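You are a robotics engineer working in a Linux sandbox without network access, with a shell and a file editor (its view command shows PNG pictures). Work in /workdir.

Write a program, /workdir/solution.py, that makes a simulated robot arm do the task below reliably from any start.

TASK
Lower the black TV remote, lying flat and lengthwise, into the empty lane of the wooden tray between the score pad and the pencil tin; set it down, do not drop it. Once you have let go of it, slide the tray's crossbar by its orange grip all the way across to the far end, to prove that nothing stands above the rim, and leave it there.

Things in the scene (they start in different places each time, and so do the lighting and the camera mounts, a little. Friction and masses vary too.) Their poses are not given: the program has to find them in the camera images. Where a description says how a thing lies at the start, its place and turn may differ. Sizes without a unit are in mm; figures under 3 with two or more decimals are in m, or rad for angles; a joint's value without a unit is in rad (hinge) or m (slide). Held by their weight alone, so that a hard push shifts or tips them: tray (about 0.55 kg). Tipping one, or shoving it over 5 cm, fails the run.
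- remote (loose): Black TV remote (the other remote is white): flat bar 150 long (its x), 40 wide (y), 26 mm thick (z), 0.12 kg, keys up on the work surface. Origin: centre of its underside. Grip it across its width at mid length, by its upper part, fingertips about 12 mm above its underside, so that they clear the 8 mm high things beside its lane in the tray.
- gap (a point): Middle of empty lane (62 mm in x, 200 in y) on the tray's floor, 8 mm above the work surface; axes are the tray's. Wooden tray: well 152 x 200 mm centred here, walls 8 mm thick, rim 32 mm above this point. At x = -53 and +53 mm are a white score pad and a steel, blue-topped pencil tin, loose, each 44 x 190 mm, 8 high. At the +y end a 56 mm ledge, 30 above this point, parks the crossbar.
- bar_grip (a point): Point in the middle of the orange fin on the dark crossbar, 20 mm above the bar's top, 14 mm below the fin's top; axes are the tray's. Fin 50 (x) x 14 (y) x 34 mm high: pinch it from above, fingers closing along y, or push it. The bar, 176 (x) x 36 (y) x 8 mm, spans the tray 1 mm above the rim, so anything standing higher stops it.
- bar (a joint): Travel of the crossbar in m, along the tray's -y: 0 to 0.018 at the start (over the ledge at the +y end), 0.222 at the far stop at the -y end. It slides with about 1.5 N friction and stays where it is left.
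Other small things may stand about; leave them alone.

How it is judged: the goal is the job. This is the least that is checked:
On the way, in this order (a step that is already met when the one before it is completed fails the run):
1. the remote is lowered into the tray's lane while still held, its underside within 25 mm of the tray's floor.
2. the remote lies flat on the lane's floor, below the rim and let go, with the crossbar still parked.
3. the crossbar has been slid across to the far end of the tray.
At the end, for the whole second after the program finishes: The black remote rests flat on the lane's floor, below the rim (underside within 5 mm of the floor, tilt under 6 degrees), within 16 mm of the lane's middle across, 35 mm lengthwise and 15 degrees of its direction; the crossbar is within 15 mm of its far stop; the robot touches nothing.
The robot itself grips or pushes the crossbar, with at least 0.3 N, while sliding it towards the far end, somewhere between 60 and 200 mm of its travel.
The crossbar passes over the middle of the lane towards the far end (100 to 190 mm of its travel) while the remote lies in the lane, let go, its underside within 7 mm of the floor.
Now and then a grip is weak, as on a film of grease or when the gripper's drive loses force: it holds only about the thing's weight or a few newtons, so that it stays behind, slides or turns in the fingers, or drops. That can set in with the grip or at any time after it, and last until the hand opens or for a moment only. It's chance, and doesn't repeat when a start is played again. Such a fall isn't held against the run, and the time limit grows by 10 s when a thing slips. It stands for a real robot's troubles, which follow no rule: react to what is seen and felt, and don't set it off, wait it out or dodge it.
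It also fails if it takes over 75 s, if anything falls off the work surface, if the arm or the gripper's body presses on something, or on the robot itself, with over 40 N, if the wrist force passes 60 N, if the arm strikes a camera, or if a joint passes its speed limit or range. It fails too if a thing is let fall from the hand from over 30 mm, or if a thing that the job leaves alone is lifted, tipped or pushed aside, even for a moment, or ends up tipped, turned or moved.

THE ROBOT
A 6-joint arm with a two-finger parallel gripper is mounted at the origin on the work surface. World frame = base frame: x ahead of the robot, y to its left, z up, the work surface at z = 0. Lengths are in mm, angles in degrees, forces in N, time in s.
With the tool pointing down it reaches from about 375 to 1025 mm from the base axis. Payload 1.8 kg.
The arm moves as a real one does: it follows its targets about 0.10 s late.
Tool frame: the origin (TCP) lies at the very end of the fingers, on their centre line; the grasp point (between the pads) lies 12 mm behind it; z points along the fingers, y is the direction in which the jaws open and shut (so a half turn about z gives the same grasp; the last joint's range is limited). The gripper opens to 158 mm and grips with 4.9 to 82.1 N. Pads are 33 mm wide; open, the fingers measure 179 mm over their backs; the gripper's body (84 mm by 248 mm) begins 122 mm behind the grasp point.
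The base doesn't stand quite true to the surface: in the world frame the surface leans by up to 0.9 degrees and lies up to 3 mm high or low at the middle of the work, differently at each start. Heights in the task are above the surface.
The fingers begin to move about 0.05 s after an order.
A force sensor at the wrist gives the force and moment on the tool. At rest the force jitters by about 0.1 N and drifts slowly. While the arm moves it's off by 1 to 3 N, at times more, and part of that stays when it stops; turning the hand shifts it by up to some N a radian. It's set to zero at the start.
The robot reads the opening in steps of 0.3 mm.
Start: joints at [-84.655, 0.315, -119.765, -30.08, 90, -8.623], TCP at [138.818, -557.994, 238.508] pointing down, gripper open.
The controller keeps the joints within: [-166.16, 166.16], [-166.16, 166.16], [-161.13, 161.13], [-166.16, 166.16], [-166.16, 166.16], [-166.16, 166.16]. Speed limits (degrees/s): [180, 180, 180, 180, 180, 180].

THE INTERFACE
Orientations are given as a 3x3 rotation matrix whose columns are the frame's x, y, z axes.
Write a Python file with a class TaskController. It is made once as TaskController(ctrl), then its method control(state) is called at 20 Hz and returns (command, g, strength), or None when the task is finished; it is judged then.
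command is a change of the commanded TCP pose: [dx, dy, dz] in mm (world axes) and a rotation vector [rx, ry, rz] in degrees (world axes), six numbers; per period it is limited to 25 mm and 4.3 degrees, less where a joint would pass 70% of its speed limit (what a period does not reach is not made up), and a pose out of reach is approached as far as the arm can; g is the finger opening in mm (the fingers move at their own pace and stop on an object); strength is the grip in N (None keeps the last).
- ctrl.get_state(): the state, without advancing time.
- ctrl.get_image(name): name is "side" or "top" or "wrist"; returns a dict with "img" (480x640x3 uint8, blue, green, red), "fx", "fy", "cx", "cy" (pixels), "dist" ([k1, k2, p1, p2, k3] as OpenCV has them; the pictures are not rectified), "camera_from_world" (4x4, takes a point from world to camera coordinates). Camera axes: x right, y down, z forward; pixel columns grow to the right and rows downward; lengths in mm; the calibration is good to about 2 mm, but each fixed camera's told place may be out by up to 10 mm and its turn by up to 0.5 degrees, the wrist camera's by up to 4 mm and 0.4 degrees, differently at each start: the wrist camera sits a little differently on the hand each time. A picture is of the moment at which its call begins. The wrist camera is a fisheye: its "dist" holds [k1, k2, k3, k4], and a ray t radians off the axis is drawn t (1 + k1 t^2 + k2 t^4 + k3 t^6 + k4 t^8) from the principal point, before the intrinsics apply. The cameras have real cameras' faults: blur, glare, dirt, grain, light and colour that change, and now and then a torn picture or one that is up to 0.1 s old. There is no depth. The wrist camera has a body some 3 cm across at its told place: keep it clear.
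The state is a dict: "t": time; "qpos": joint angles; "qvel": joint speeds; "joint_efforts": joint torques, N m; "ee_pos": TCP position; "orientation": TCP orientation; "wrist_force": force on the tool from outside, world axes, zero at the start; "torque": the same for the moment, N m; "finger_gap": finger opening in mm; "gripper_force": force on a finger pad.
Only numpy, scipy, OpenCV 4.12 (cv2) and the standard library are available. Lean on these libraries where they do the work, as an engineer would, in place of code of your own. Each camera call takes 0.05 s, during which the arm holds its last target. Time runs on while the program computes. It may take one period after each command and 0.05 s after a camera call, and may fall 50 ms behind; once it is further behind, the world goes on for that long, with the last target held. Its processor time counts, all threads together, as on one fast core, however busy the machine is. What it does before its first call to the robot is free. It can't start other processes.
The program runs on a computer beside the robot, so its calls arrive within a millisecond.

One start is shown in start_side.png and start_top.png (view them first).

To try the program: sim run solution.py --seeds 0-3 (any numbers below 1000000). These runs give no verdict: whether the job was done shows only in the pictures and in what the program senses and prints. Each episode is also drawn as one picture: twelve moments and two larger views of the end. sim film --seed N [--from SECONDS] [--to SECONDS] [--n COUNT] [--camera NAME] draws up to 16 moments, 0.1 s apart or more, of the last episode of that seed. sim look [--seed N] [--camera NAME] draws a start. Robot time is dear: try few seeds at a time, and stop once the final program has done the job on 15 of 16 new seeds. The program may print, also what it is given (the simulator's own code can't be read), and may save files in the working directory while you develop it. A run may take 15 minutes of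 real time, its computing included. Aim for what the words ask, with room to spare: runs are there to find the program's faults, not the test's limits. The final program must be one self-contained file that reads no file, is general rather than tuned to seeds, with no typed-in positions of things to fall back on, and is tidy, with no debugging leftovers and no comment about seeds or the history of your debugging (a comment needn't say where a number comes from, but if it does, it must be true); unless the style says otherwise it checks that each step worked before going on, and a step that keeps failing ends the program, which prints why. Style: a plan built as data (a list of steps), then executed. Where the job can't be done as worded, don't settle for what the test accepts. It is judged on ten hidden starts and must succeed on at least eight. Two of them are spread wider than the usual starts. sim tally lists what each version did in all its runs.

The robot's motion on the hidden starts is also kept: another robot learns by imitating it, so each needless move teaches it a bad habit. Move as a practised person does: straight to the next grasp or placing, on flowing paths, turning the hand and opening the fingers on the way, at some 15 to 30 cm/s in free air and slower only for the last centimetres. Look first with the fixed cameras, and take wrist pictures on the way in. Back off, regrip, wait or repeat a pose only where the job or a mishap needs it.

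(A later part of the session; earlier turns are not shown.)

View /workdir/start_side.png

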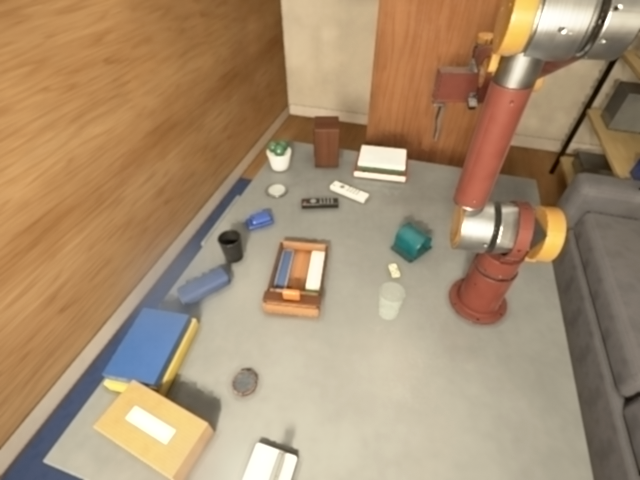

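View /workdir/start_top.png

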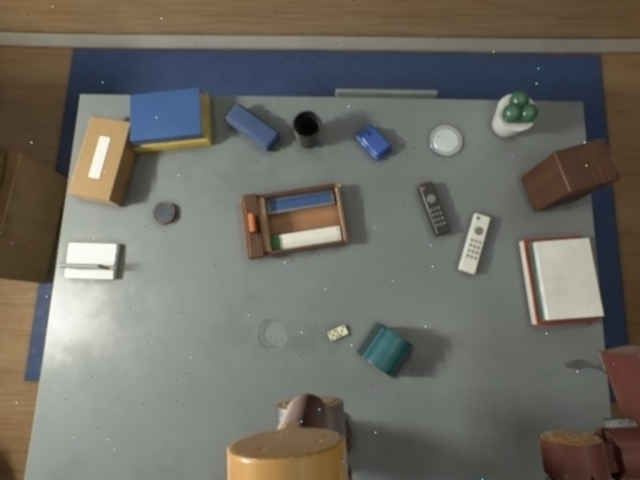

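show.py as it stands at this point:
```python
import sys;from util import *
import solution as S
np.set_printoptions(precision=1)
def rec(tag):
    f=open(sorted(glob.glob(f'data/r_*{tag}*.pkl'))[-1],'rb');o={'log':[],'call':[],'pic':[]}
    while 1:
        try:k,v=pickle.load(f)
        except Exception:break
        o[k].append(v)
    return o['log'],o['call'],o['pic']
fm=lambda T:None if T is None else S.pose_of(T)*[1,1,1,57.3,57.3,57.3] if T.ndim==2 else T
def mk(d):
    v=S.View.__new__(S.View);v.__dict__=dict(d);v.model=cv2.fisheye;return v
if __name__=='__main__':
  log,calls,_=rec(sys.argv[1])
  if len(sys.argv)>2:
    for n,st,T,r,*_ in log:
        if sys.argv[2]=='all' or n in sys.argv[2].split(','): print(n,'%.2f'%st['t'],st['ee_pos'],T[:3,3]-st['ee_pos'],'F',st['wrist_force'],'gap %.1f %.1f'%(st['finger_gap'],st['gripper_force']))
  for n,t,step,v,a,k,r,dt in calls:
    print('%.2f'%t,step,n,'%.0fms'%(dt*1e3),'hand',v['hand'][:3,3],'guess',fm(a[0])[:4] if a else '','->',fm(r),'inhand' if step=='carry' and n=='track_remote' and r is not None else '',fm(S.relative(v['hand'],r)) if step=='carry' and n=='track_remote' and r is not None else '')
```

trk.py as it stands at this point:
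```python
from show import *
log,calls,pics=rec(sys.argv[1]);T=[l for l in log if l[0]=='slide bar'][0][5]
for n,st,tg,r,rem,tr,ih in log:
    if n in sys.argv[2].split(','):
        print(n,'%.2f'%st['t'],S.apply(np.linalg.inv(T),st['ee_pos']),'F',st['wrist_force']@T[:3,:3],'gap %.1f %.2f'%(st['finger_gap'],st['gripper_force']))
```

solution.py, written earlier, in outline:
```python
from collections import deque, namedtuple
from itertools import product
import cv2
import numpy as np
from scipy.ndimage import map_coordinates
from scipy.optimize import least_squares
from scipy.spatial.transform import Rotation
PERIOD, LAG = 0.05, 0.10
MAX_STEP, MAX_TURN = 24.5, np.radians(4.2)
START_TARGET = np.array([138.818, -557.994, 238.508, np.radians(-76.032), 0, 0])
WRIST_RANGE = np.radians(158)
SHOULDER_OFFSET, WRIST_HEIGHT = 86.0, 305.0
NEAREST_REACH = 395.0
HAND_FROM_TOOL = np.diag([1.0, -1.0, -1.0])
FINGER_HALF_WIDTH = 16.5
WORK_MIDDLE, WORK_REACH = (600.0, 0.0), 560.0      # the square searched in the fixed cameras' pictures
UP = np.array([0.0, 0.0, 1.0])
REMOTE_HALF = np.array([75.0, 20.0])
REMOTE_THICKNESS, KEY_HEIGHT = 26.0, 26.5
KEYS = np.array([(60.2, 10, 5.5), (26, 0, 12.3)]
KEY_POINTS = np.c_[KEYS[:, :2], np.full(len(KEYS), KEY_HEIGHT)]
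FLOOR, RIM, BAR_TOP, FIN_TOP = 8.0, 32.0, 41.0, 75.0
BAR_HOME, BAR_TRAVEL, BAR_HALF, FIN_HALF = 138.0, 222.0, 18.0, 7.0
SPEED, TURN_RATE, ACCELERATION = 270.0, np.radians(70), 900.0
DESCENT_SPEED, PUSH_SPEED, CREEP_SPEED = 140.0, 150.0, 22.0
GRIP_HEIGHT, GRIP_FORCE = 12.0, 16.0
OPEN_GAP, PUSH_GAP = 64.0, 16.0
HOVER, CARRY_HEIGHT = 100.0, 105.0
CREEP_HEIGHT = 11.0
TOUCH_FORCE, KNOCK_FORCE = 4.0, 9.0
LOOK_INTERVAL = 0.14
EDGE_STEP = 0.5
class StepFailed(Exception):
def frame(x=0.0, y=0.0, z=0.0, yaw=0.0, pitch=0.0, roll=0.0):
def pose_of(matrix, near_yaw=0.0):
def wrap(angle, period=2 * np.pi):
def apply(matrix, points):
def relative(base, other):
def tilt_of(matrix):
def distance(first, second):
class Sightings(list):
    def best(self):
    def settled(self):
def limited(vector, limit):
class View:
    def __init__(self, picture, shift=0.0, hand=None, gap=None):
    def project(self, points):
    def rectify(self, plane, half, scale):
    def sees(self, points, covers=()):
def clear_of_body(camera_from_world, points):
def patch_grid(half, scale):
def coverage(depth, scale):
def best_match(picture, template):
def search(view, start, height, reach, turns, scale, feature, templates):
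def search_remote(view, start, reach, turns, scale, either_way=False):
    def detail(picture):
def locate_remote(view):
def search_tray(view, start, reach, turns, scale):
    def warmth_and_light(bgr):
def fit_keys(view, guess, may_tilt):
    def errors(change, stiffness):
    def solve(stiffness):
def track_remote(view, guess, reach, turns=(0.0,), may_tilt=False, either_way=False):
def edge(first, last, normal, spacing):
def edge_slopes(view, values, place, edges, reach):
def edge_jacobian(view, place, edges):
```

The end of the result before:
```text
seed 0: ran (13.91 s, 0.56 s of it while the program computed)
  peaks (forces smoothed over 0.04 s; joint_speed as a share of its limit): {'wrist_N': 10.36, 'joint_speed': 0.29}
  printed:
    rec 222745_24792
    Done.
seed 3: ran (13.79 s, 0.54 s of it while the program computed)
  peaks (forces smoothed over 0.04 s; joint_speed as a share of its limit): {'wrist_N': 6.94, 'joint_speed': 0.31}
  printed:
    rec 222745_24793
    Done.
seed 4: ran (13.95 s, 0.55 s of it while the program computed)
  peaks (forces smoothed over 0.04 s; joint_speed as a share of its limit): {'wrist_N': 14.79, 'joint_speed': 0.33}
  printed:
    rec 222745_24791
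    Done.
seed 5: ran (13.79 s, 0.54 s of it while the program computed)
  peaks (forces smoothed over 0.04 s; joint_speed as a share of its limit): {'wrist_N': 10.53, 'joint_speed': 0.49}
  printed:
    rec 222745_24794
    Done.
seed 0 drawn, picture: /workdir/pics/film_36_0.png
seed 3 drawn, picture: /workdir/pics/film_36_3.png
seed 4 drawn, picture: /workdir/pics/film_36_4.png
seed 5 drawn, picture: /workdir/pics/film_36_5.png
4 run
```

```bash
cd /workdir; for t in 24792 24793 24791 24794; do python3 show.py $t | grep -v "reach remote" | tail -n +2 | cut -c1-200; python3 trk.py $t "slide bar" | awk 'NR%3==0||NR>44'; done
```

View /workdir/pics/film_36_4.png

```text
6.06 carry track_remote 8ms hand [535.8 102.9 117.4] guess [ 536.   103.7  104.1 -107.2] -> [ 535.5  103.8  103.6 -106.8    0.1   -0.1] inhand [ -0.7  -0.5 -13.8   0.4   0.1  -0. ]
6.06 carry track_tray 14ms hand [535.8 102.9 117.4] guess [544.9 146.5   9.9 -21. ] -> [543.  142.7  11.7 -19.    0.    0. ]  
6.26 carry track_remote 12ms hand [538.4 132.9 114.5] guess [ 538.1  133.7  100.9 -109.1] -> [ 538.2  133.7  100.8 -109.1    0.    -0.2] inhand [ -0.7  -0.4 -13.7   0.4   0.1  -0. ]
6.26 carry track_tray 20ms hand [538.4 132.9 114.5] guess [543.  142.7  11.7 -19. ] -> [543.3 142.7  11.8 -19.4   0.    0. ]  
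8.76 reach fin track_tray 16ms hand [595.9 298.3 106.1] guess [543.1 142.7  11.8 -19.2] -> None  
8.76 reach fin track_remote 12ms hand [595.9 298.3 106.1] guess [ 545.   142.6   13.8 -109.2] -> [ 546.   143.4   10.8 -109.6    0.1    0.2]  
12.56 withdraw track_tray 12ms hand [524.1  92.2 107.3] guess [543.1 142.7  11.8 -19.2] -> [543.7 135.8  11.7 -20.1   0.    0. ]  
12.56 withdraw track_bar 4ms hand [524.1  92.2 107.3] guess [543.7 135.8  11.7 -20.1] -> 224.0  
slide bar 9.16 [  1.  178.1  72.4] F [ 1.2  0.1 -0.9] gap 16.1 0.00
slide bar 9.31 [ -1.6 176.   70.2] F [0.7 2.6 1.7] gap 16.1 0.00
slide bar 9.46 [ -3.  154.4  66.4] F [0.6 2.  0.6] gap 16.1 0.73
slide bar 9.61 [ -1.7 130.6  66.2] F [0.9 1.8 1.8] gap 16.1 0.85
slide bar 9.76 [ -0.2 107.5  65.9] F [-0.4  1.7  2.5] gap 16.1 1.13
slide bar 9.91 [ 0.6 84.6 64.8] F [-1.2  2.1  2.9] gap 16.1 1.35
slide bar 10.06 [ 1.2 61.9 63.5] F [-0.4  2.8  4. ] gap 16.1 1.42
slide bar 10.21 [ 1.6 39.5 62.2] F [-1.5  2.   3.5] gap 16.1 1.39
slide bar 10.36 [ 2.  17.  60.8] F [0.6 1.1 4.1] gap 16.1 1.49
slide bar 10.51 [ 1.8 -5.7 58.9] F [1.  1.3 4.7] gap 16.1 1.50
slide bar 10.66 [  1.7 -28.   57.3] F [1.6 0.6 4.7] gap 16.1 1.45
slide bar 10.81 [  1.3 -43.2  55.7] F [ 1.4 -0.1  3.8] gap 16.1 1.27
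slide bar 10.96 [  0.9 -47.6  55.1] F [2.2 1.5 3.3] gap 16.1 1.24
slide bar 11.11 [  0.4 -50.7  54.3] F [2.  1.2 3.1] gap 16.1 1.19
slide bar 11.26 [  0.1 -53.8  53.9] F [1.8 1.1 3.6] gap 16.1 1.22
slide bar 11.31 [  0.  -54.8  53.7] F [1.7 1.2 3.5] gap 16.1 1.23
slide bar 11.36 [ -0.  -55.9  53.6] F [1.5 1.3 3.6] gap 16.1 1.25
slide bar 11.41 [ -0.2 -56.2  53.7] F [2.1 2.8 3. ] gap 16.1 1.88
slide bar 11.46 [ -0.4 -57.   53.7] F [1.5 3.2 3.9] gap 16.1 2.14
slide bar 11.51 [ -0.3 -58.1  53.6] F [1.1 3.  4.3] gap 16.1 2.22
slide bar 11.56 [ -0.1 -59.1  53.6] F [0.9 2.7 5.1] gap 16.1 2.24
slide bar 11.61 [ -0.1 -59.6  53.6] F [0.8 2.7 5.1] gap 16.1 2.28
slide bar 11.66 [ -0.  -59.9  53.6] F [1.  3.  5.4] gap 16.1 2.33
5.99 carry track_remote 10ms hand [548.9 -32.8 115.3] guess [548.8 -33.7 103.1 -92.3] -> [548.8 -34.  103.7 -92.4   0.1  -0.3] inhand [  1.3   0.  -11.6  -0.1   0.    0. ]
5.99 carry track_tray 9ms hand [548.9 -32.8 115.3] guess [556.5  14.6   7.    2. ] -> [558.6  18.2   6.7   2.8   0.    0. ]  
6.19 carry track_remote 8ms hand [553.1  -0.7 114.3] guess [553.2  -2.  102.4 -89.4] -> [553.2  -2.  102.7 -89.5   0.    0. ] inhand [  1.3   0.1 -11.7  -0.1   0.    0. ]
6.19 carry track_tray 12ms hand [553.1  -0.7 114.3] guess [558.6  18.2   6.7   2.8] -> [558.3  17.7   6.1   2.9   0.    0. ]  
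8.64 reach fin track_tray 27ms hand [548.5 183.5 102.2] guess [558.5  18.    6.4   2.9] -> None  
8.64 reach fin track_remote 9ms hand [548.5 183.5 102.2] guess [559.7  17.7   8.8 -87.1] -> [559.9  18.1   5.6 -87.   -0.1   0.1]  
12.44 withdraw track_tray 12ms hand [559.  -34.5 102.2] guess [558.5  18.    6.4   2.9] -> [560.4  11.1   7.6   3.3   0.    0. ]  
12.44 withdraw track_bar 0ms hand [559.  -34.5 102.2] guess [560.4  11.1   7.6   3.3] -> 223.0  
slide bar 9.04 [ -1.7 177.5  70.6] F [-0.5  0.6 -2.1] gap 16.1 0.00
slide bar 9.19 [ -0.5 175.2  69.8] F [-0.2  2.2  1.1] gap 16.1 0.00
slide bar 9.34 [  0.4 154.3  67.2] F [-0.8  0.1  0.1] gap 16.1 0.00
slide bar 9.49 [  0.7 131.7  66.9] F [-1.6  1.3  3.4] gap 16.1 1.41
slide bar 9.64 [  1.  107.6  66.1] F [-0.4  2.2  3.7] gap 16.1 1.46
slide bar 9.79 [-1.  84.5 63.3] F [0.8 2.2 2.6] gap 16.1 1.28
slide bar 9.94 [-2.4 62.1 60.9] F [-1.   1.2  3.7] gap 16.1 1.42
slide bar 10.09 [-1.7 39.3 60.1] F [-1.7  2.   2.1] gap 16.1 1.28
slide bar 10.24 [-0.9 16.5 60.1] F [-0.8  0.9 -0.2] gap 16.1 0.80
slide bar 10.39 [ 0.8 -6.  59.3] F [-1.5  2.5  2.5] gap 16.1 1.31
slide bar 10.54 [  1.5 -28.3  57.6] F [-0.   1.4  3.9] gap 16.1 1.40
slide bar 10.69 [  1.1 -43.3  55.8] F [0.8 0.5 2.4] gap 16.1 1.15
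slide bar 10.84 [  0.3 -47.2  54.7] F [0.9 1.7 2.2] gap 16.1 1.21
slide bar 10.99 [  0.2 -50.3  54.3] F [0.8 1.5 2.6] gap 16.1 1.22
slide bar 11.14 [  0.  -53.7  53.8] F [0.7 1.4 2.4] gap 16.1 1.23
slide bar 11.19 [ -0.  -54.8  53.7] F [0.6 1.9 3. ] gap 16.1 1.25
slide bar 11.24 [  0.  -55.6  53.6] F [-0.4  2.4  3.5] gap 16.1 1.87
slide bar 11.29 [  0.1 -55.8  53.5] F [-1.1  3.9  5.2] gap 16.1 2.65
slide bar 11.34 [  0.2 -56.7  53.5] F [-0.7  3.8  5.2] gap 16.1 2.58
slide bar 11.39 [  0.4 -58.2  53.5] F [-0.6  3.   5.4] gap 16.1 2.54
slide bar 11.44 [  0.5 -59.6  53.5] F [-0.7  2.7  5. ] gap 16.1 2.32
slide bar 11.49 [  0.5 -60.2  53.5] F [-0.8  2.6  5.5] gap 16.1 2.47
slide bar 11.54 [  0.5 -60.2  53.5] F [-0.9  3.1  5.8] gap 16.1 2.59
6.00 carry track_remote 11ms hand [484.2   9.8 116.1] guess [484.1   9.5 102.8  78.5] -> [491.4  -7.  105.9  75.6   0.1   0.4] inhand [ 15.   10.4 -10.2 177.1   0.   -0. ]
6.00 carry track_tray 8ms hand [484.2   9.8 116.1] guess [466.9  50.8   9.   -3. ] -> [464.5  56.6  12.6  -1.7   0.    0. ]  
6.20 carry track_remote 8ms hand [473.1  39.  116.1] guess [473.   38.7 102.8  84.5] -> [472.9  37.8 106.4  84.6  -0.1  -0. ] inhand [   1.2   -0.    -9.8 -179.9    0.    -0. ]
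6.20 carry track_tray 12ms hand [473.1  39.  116.1] guess [464.5  56.6  12.6  -1.7] -> [464.1  54.8  12.8  -1.6   0.    0. ]  
8.80 reach fin track_tray 14ms hand [465.8 221.3 106.5] guess [464.3  55.7  12.7  -1.7] -> None  
8.80 reach fin track_remote 12ms hand [465.8 221.3 106.5] guess [466.1  55.8  12.3  88.4] -> [467.3  55.9  10.5  88.4  -0.   -0.3]  
12.60 withdraw track_tray 12ms hand [460.9   2.7 108.4] guess [464.3  55.7  12.7  -1.7] -> [464.8  48.6  13.2  -1.3   0.    0. ]  
12.60 withdraw track_bar 4ms hand [460.9   2.7 108.4] guess [464.8  48.6  13.2  -1.3] -> 223.0  
slide bar 9.20 [  2.3 177.6  73.6] F [-0.3  0.7 -1.1] gap 16.1 0.00
slide bar 9.35 [  0.3 174.4  70.5] F [-0.3  2.5  1.3] gap 16.1 0.00
slide bar 9.50 [  1.  153.7  68.4] F [ 0.   0.4 -0.1] gap 16.1 0.00
slide bar 9.65 [  1.4 132.8  68. ] F [-1.8  1.7  3.7] gap 16.1 1.48
slide bar 9.80 [  2.1 110.2  66.9] F [-1.   1.3  4.3] gap 16.1 1.54
slide bar 9.95 [ 2.6 87.8 65.6] F [-1.2  1.2  3.9] gap 16.1 1.58
slide bar 10.10 [ 3.  65.7 64.4] F [-1.4  2.4  3.5] gap 16.1 1.60
slide bar 10.25 [ 3.3 43.2 62.9] F [0.2 2.9 3.9] gap 16.1 1.62
slide bar 10.40 [ 2.4 20.8 60.7] F [1.2 3.  2.9] gap 16.1 1.44
slide bar 10.55 [-0.  -1.  57.6] F [-0.1  2.2  3.8] gap 16.1 1.62
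slide bar 10.70 [ -0.1 -23.3  55.8] F [0.3 1.3 3.6] gap 16.1 1.56
slide bar 10.85 [ -0.2 -40.1  54.7] F [-0.3  1.3  3.2] gap 16.1 1.41
slide bar 11.00 [ -0.2 -46.1  54.5] F [-0.   2.1  3.3] gap 16.1 1.37
slide bar 11.15 [ -0.1 -50.   54.4] F [-0.7  1.8  3.5] gap 16.1 1.38
slide bar 11.30 [ -0.1 -53.8  54.3] F [-1.5  1.9  3.1] gap 16.1 1.33
slide bar 11.35 [  0.  -54.4  54.4] F [-1.5  3.   2.6] gap 16.1 1.95
slide bar 11.40 [  0.2 -54.8  54.5] F [-0.5  4.9  1.9] gap 16.1 2.13
slide bar 11.45 [  0.3 -56.3  54.5] F [0.1 4.3 1.4] gap 16.1 1.82
slide bar 11.50 [  0.4 -58.1  54.4] F [0.2 2.7 1.7] gap 16.1 1.67
slide bar 11.55 [  0.7 -59.1  54.4] F [-0.5  3.4  3. ] gap 16.1 2.12
slide bar 11.60 [  1.  -59.6  54.4] F [-0.9  4.1  4.2] gap 16.1 2.62
slide bar 11.65 [  1.1 -60.   54.3] F [-0.6  4.1  4.9] gap 16.1 2.80
slide bar 11.70 [  1.3 -60.4  54.3] F [-0.7  4.4  5.2] gap 16.1 2.89
5.89 carry track_remote 8ms hand [566.3   9.5 114.1] guess [566.1   8.8 100.7  71. ] -> [566.3   8.3 102.9  70.7   0.1   0. ] inhand [  1.1   0.4 -11.3 179.7   0.1  -0. ]
5.89 carry track_tray 12ms hand [566.3   9.5 114.1] guess [580.6  56.3   5.9  -9. ] -> [579.2  73.1   8.7  -7.2   0.    0. ]  
6.09 carry track_remote 12ms hand [574.9  42.  112.9] guess [575.1  40.9 100.6  77.5] -> [575.1  40.5 102.6  77.4   0.1   0. ] inhand [  1.4   0.5 -10.3 179.7   0.1  -0. ]
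6.09 carry track_tray 12ms hand [574.9  42.  112.9] guess [579.2  73.1   8.7  -7.2] -> [578.4  60.4   8.9  -9.2   0.    0. ]  
6.29 carry track_remote 11ms hand [579.   66.6  99.6] guess [579.3  65.1  88.3  81.5] -> [579.4  65.   89.4  81.5  -0.    0. ] inhand [  1.5   0.6 -10.2 179.7   0.1   0. ]
6.29 carry track_tray 16ms hand [579.   66.6  99.6] guess [578.8  66.7   8.8  -8.2] -> [578.1  60.8   9.   -9.    0.    0. ]  
8.64 reach fin track_tray 16ms hand [604.2 220.4 104. ] guess [578.4  60.8   8.9  -9. ] -> None  
8.64 reach fin track_remote 8ms hand [604.2 220.4 104. ] guess [580.7  61.2  11.2  81.1] -> [580.1  61.8   7.6  81.4  -0.1  -0.3]  
12.44 withdraw track_tray 8ms hand [568.    8.4 105. ] guess [578.4  60.8   8.9  -9. ] -> [577.4  54.5   9.4  -9.    0.    0. ]  
12.44 withdraw track_bar 4ms hand [568.    8.4 105. ] guess [577.4  54.5   9.4  -9. ] -> 223.0  
slide bar 9.04 [  2.  177.2  72.6] F [ 0.2  0.1 -1.2] gap 16.1 0.00
slide bar 9.19 [ -0.9 175.9  69.9] F [0.  2.8 1.7] gap 16.1 0.00
slide bar 9.34 [ -0.9 154.2  66.6] F [ 0.6  1.  -0.5] gap 16.1 0.00
slide bar 9.49 [  0.5 132.   67.8] F [-0.5  1.6  1.6] gap 16.1 1.09
slide bar 9.64 [  1.1 108.2  66.8] F [-1.   1.3  4. ] gap 16.1 1.50
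slide bar 9.79 [ 1.5 84.4 65.2] F [0.6 0.8 3.9] gap 16.1 1.53
slide bar 9.94 [ 1.3 61.4 63.2] F [0.4 1.6 3.2] gap 16.1 1.47
slide bar 10.09 [ 0.7 38.8 61.2] F [1.  1.7 4.1] gap 16.1 1.45
slide bar 10.24 [ 0.3 16.6 59.4] F [0.7 0.8 3.2] gap 16.1 1.48
slide bar 10.39 [ 0.1 -5.5 57.7] F [0.6 1.3 3.7] gap 16.1 1.49
slide bar 10.54 [  0.  -27.3  56.2] F [0.6 1.1 4. ] gap 16.1 1.50
slide bar 10.69 [ -0.  -42.8  54.9] F [0.1 0.4 3.2] gap 16.1 1.34
slide bar 10.84 [ -0.1 -47.2  54.5] F [0.8 1.3 3.4] gap 16.1 1.31
slide bar 10.99 [ -0.2 -50.3  54.1] F [1.  1.1 3.5] gap 16.1 1.31
slide bar 11.14 [ -0.4 -53.6  53.6] F [1.4 1.7 3.2] gap 16.1 1.29
slide bar 11.19 [ -0.4 -54.1  53.6] F [1.2 2.6 3.4] gap 16.1 2.11
slide bar 11.24 [ -0.4 -54.3  53.6] F [1.  4.2 3.8] gap 16.1 2.49
slide bar 11.29 [ -0.5 -55.3  53.6] F [-0.4  4.2  5.1] gap 16.1 2.76
slide bar 11.34 [ -0.3 -56.5  53.5] F [0.2 3.6 5.7] gap 16.1 2.91
slide bar 11.39 [ -0.2 -57.7  53.5] F [-0.   3.7  6.1] gap 16.1 2.91
slide bar 11.44 [ -0.1 -58.5  53.5] F [0.  3.8 6.7] gap 16.1 3.16
slide bar 11.49 [ -0.1 -59.   53.5] F [-0.1  3.9  6.7] gap 16.1 3.13
slide bar 11.54 [ -0.  -59.2  53.5] F [-0.1  3.6  6.9] gap 16.1 3.20
```

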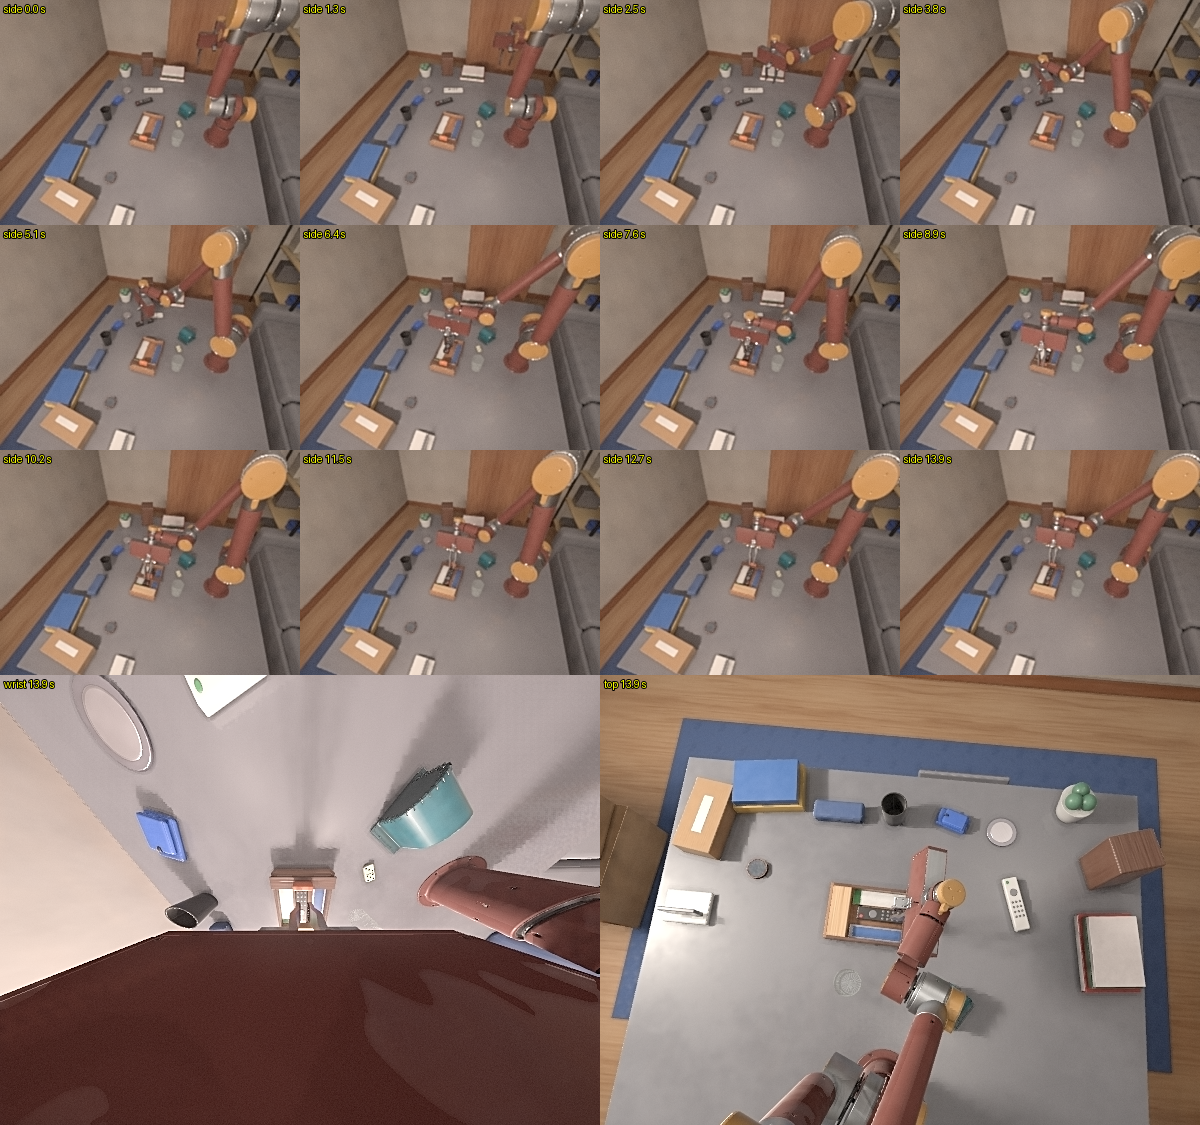

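```bash
cd /workdir; cat > ov2.py <<'E'
from show import *
def overlay(tag,tt,z=3,box=(200,70,260,260)):
  for n,t,step,v,a,k,r,dt in rec(tag)[1]:
    if abs(t-tt)<.02:
        v=mk(v);T=a[0] if r is None else r
        if 'o' not in locals(): o=cv2.resize(v.image[box[1]:box[1]+box[3],box[0]:box[0]+box[2]],None,fx=z,fy=z,interpolation=cv2.INTER_CUBIC)
        if n=='track_tray':
            E=S.tray_edges(S.apply(np.linalg.inv(T),v.centre),a[1]);P=S.apply(T,E[:,0]);vis=v.sees(P,[(a[2]@S.frame(z=26),(75,20)),(T@S.frame(0,138-(a[3] if len(a)>3 else 0),41),(88,18))])
        elif n=='track_remote': P=S.apply(T,S.KEY_POINTS);vis=v.sees(P)
        else: continue
        for p,b in zip(v.project(P),vis): cv2.circle(o,tuple(((p-box[:2]+.5)*z-.5).round().astype(int)),2,((0,255,0) if r is not None else (0,200,255)) if b else (0,0,255),-1)
  return o
if __name__=='__main__':
    cv2.imwrite('m.png',grid([overlay(*(lambda a,b:(a,float(b)))(*x.split(':'))) for x in sys.argv[1:]],2))
E
python3 ov2.py 24792:8.76 24793:8.64 24791:6.0 24794:12.44
```

View /workdir/m.png

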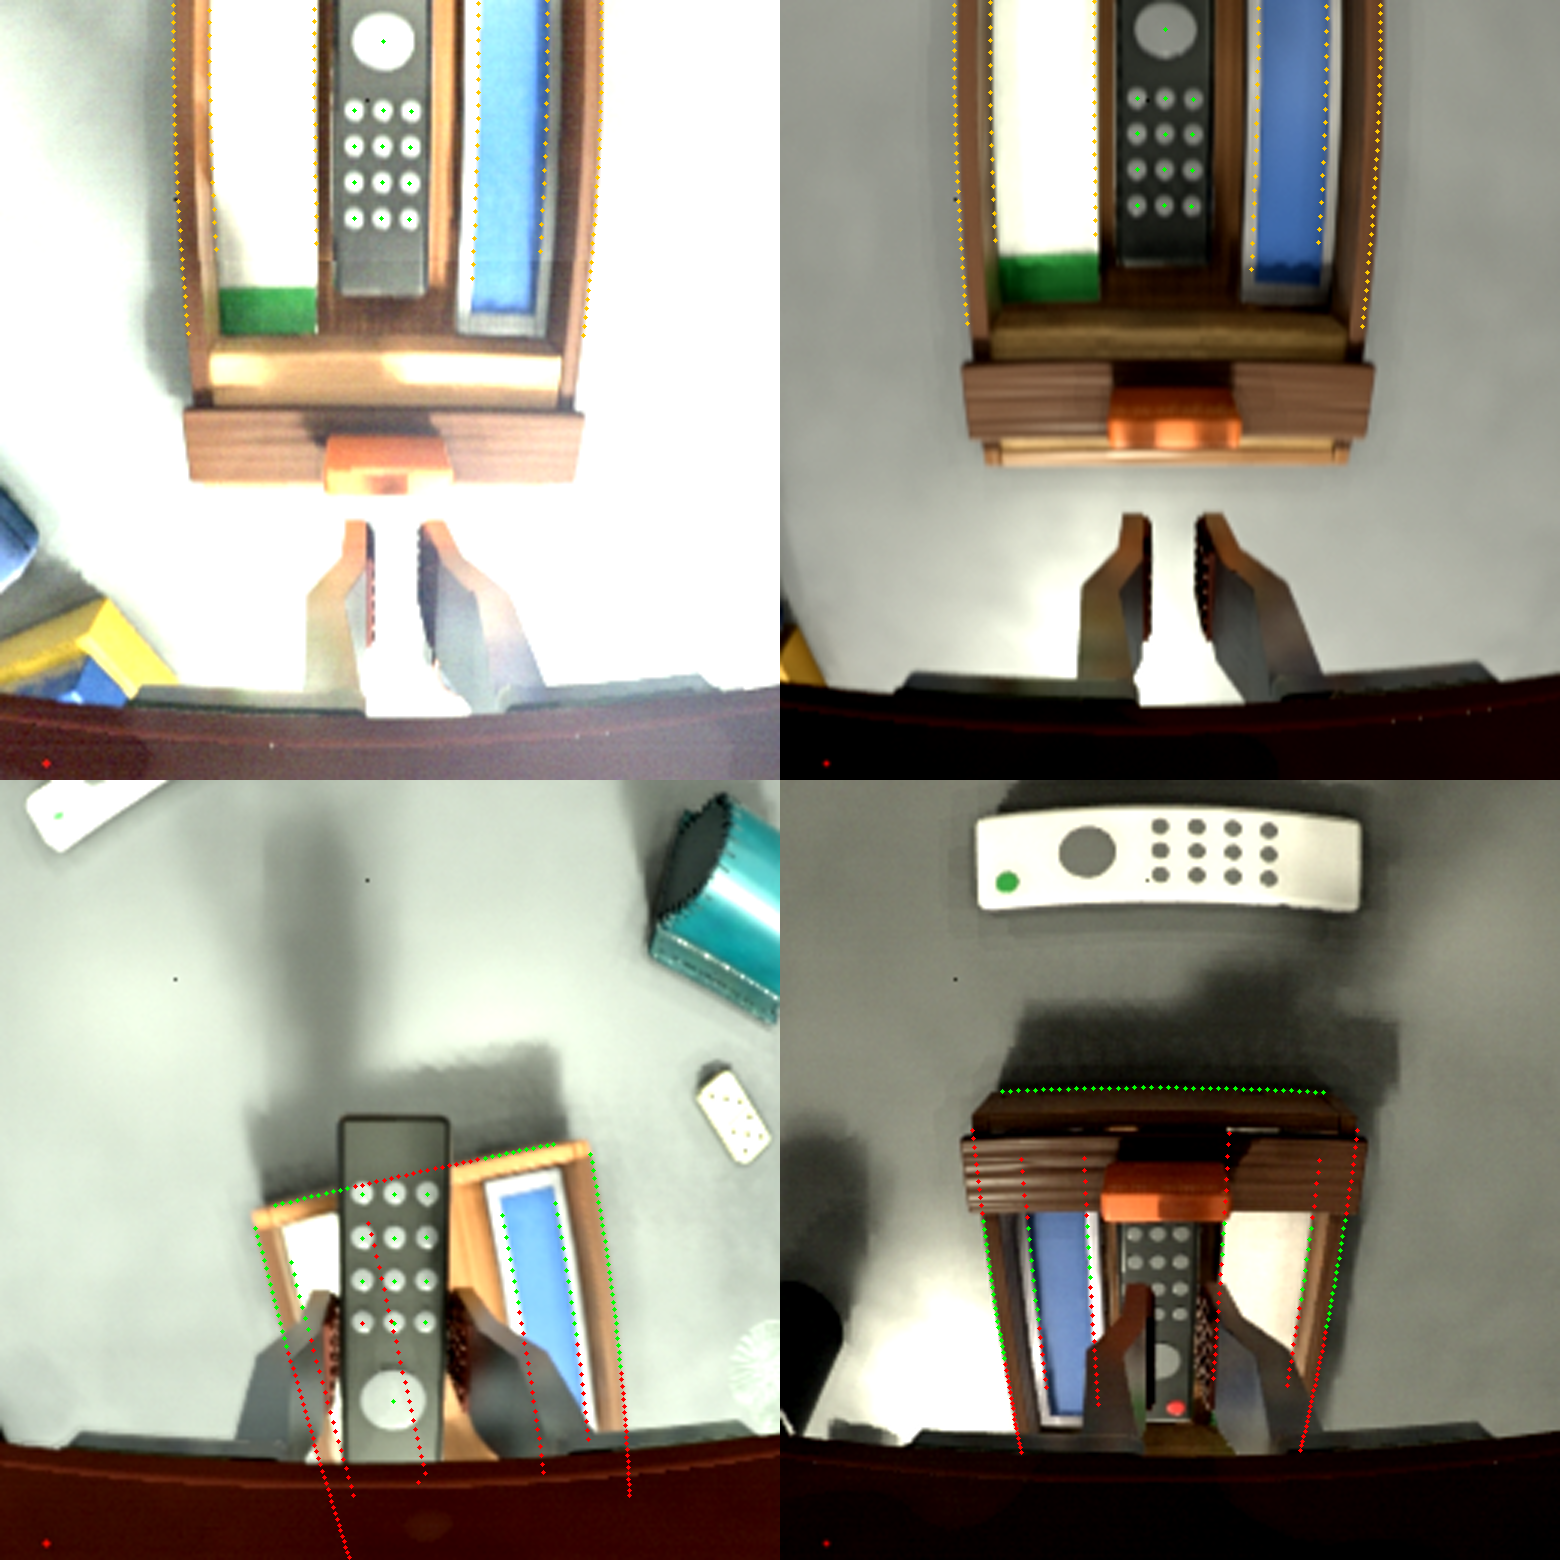

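```bash
cd /workdir; cat > bundle.py <<'E'
from show import *
from solution import *
import solution as S
obs=[]
for f in sorted(glob.glob('data/r_*'))[1:]:
  log,calls,_=rec(f[7:-4])
  for n,t,step,v,a,k,r,dt in calls:
    if n!='track_remote' or r is None: continue
    view=mk(v);scale,slack=.75,6;plane=r@frame(z=KEY_HEIGHT)
    pic=view.rectify(plane,REMOTE_HALF+5,scale)[...,2].copy();mid=(np.array(pic.shape[::-1])-1)/2;o={}
    for i,(key,vis) in enumerate(zip(KEYS,view.sees(apply(r,KEY_POINTS)))):
        x,y=patch_grid([key[2]+2.3]*2,scale);size=len(x)+2*slack
        sc,off=best_match(cv2.getRectSubPix(pic,(size,size),tuple(mid+key[:2]/scale)),coverage(key[2]-np.hypot(x,y),2.))
        if vis and sc>.6:o[i]=off*scale
    eye=apply(np.linalg.inv(plane),view.centre)
    sm=np.array([[KEYS[i,0],*o[i]] for i in o if i>1]);A=np.polyfit(sm[:,0],sm[:,1],1)
    print(f[-9:-4],step[:9].ljust(9),'eye',eye,'slope %.3f'%A[0],'disc',o.get(1,[9,9])[0]-np.polyval(A,26) if 1 in o else None,'red',o[0][0]-np.polyval(A,60) if 0 in o else None,'rms',np.std(list(o.values()),axis=0)*10) if 1 else 0
E
python3 bundle.py | sed -E 's/([0-9]\.[0-9]{2})[0-9]{4,}/\1/g' | sort -k2,3 -s
```

```text
19993 carry     eye [ 70.5   9.9 215.2] slope 0.007 disc -0.44 red -0.48 rms [1.4 3. ]
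19993 carry     eye [ 70.5   9.9 215.1] slope 0.005 disc -0.33 red -0.31 rms [1.3 3.3]
19994 carry     eye [ 69.1   6.  215. ] slope -0.011 disc 2.30 red 1.04 rms [5.8 4.7]
19994 carry     eye [ 69.1   6.  215. ] slope -0.009 disc 2.17 red 0.87 rms [5.6 4.4]
19997 carry     eye [-69.9 -10.  213.1] slope 0.002 disc -0.05 red None rms [1.2 2.6]
19997 carry     eye [-70.1 -10.  213.6] slope 0.003 disc 0.14 red None rms [1.4 2.4]
19997 carry     eye [-70.4 -10.2 215. ] slope 0.002 disc 0.23 red None rms [1.3 1.8]
19998 carry     eye [ 68.    9.5 213.5] slope 0.006 disc -0.07 red -0.49 rms [1.  1.2]
19998 carry     eye [ 68.    9.6 213.6] slope 0.006 disc -0.10 red -0.48 rms [1.  1.4]
24791 carry     eye [-66.2  -9.2 216.1] slope 0.005 disc -0.07 red None rms [1.3 2.8]
24791 carry     eye [-66.1  -9.2 215.6] slope 0.003 disc -0.01 red None rms [1.  1.5]
24792 carry     eye [ 70.5   9.9 215.2] slope 0.007 disc -0.44 red -0.48 rms [1.4 3. ]
24792 carry     eye [ 70.5   9.9 215.1] slope 0.005 disc -0.33 red -0.31 rms [1.3 3.3]
24793 carry     eye [ 66.6   9.4 212.7] slope 0.011 disc -0.26 red -0.92 rms [1.5 1.3]
24793 carry     eye [ 66.6   9.4 212.8] slope 0.011 disc -0.27 red -0.93 rms [1.6 1.4]
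24794 carry     eye [-65.  -10.5 216. ] slope 0.003 disc 0.10 red None rms [1.3 1.9]
24794 carry     eye [-64.7 -10.4 215. ] slope 0.002 disc -0.15 red None rms [1.9 3.2]
24794 carry     eye [-64.6 -10.4 214.9] slope -0.000 disc -0.09 red None rms [1.8 2.8]
19993 reach fin eye [-92.6   6.3 293.6] slope -0.001 disc 0.30 red 0.12 rms [1.9 2.7]
19994 reach fin eye [-84.3   4.2 294.8] slope 0.001 disc 0.07 red -0.18 rms [0.7 0.5]
19997 reach fin eye [ 91.9 -10.4 295.8] slope 0.000 disc 0.03 red -0.18 rms [1.4 1.1]
19998 reach fin eye [-96.    7.6 293.7] slope 0.000 disc -0.09 red -0.08 rms [0.7 0.6]
24791 reach fin eye [ 28.2  -5.5 268.8] slope 0.002 disc -0.03 red -0.42 rms [0.9 0.8]
24792 reach fin eye [-25.1   7.6 263.1] slope 0.004 disc -0.13 red -0.56 rms [1.  1.1]
24793 reach fin eye [-29.1   7.8 264.5] slope 0.002 disc -0.13 red -0.24 rms [0.7 0.8]
24794 reach fin eye [ 24.9 -10.8 268.2] slope -0.002 disc 0.11 red 0.18 rms [0.7 0.8]
19993 reach rem eye [116.4 -27.  324.5] slope 0.005 disc 0.44 red -0.75 rms [2.8 8.4]
19993 reach rem eye [ 89.5  -3.9 317.6] slope 0.008 disc -0.63 red -0.81 rms [1.7 1.1]
19994 reach rem eye [107.7 -13.9 330.2] slope 0.006 disc -0.29 red -0.51 rms [1.5 3. ]
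19994 reach rem eye [ 72.2  -4.6 317.5] slope 0.004 disc -0.16 red -0.38 rms [1.  1.5]
19997 reach rem eye [-118.2  -51.7  333.1] slope 0.001 disc 0.01 red None rms [0.7 1.5]
19997 reach rem eye [-87.3 -29.4 323.5] slope 0.001 disc 0.07 red 0.07 rms [0.6 4. ]
19998 reach rem eye [122.2  -9.  331.7] slope 0.007 disc -0.33 red -0.71 rms [1.2 0.9]
19998 reach rem eye [ 93.8   4.8 320.6] slope 0.008 disc -0.45 red -0.93 rms [1.7 0.7]
24791 reach rem eye [-138.   -10.7  330. ] slope 0.002 disc -0.03 red None rms [0.8 2.3]
24791 reach rem eye [-101.5   -5.5  320.8] slope 0.000 disc 0.04 red None rms [0.8 1.1]
24792 reach rem eye [116.4 -27.  324.5] slope 0.005 disc 0.44 red -0.75 rms [2.8 8.4]
24792 reach rem eye [ 89.5  -3.9 317.6] slope 0.008 disc -0.63 red -0.81 rms [1.7 1.1]
24793 reach rem eye [130.7 -12.5 334.6] slope 0.009 disc -0.23 red -1.00 rms [1.6 3.7]
24793 reach rem eye [ 99.9   0.9 322. ] slope 0.003 disc -0.07 red -0.36 rms [1.  0.8]
24793 reach rem eye [ 74.3  10.4 306.2] slope 0.005 disc -0.25 red -0.51 rms [1.  0.6]
24794 reach rem eye [-124.6  -53.7  338.6] slope -0.002 disc 0.10 red None rms [1.2 2.1]
24794 reach rem eye [-95.5 -26.7 328.3] slope -0.002 disc 0.13 red 0.20 rms [0.7 1.6]
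```

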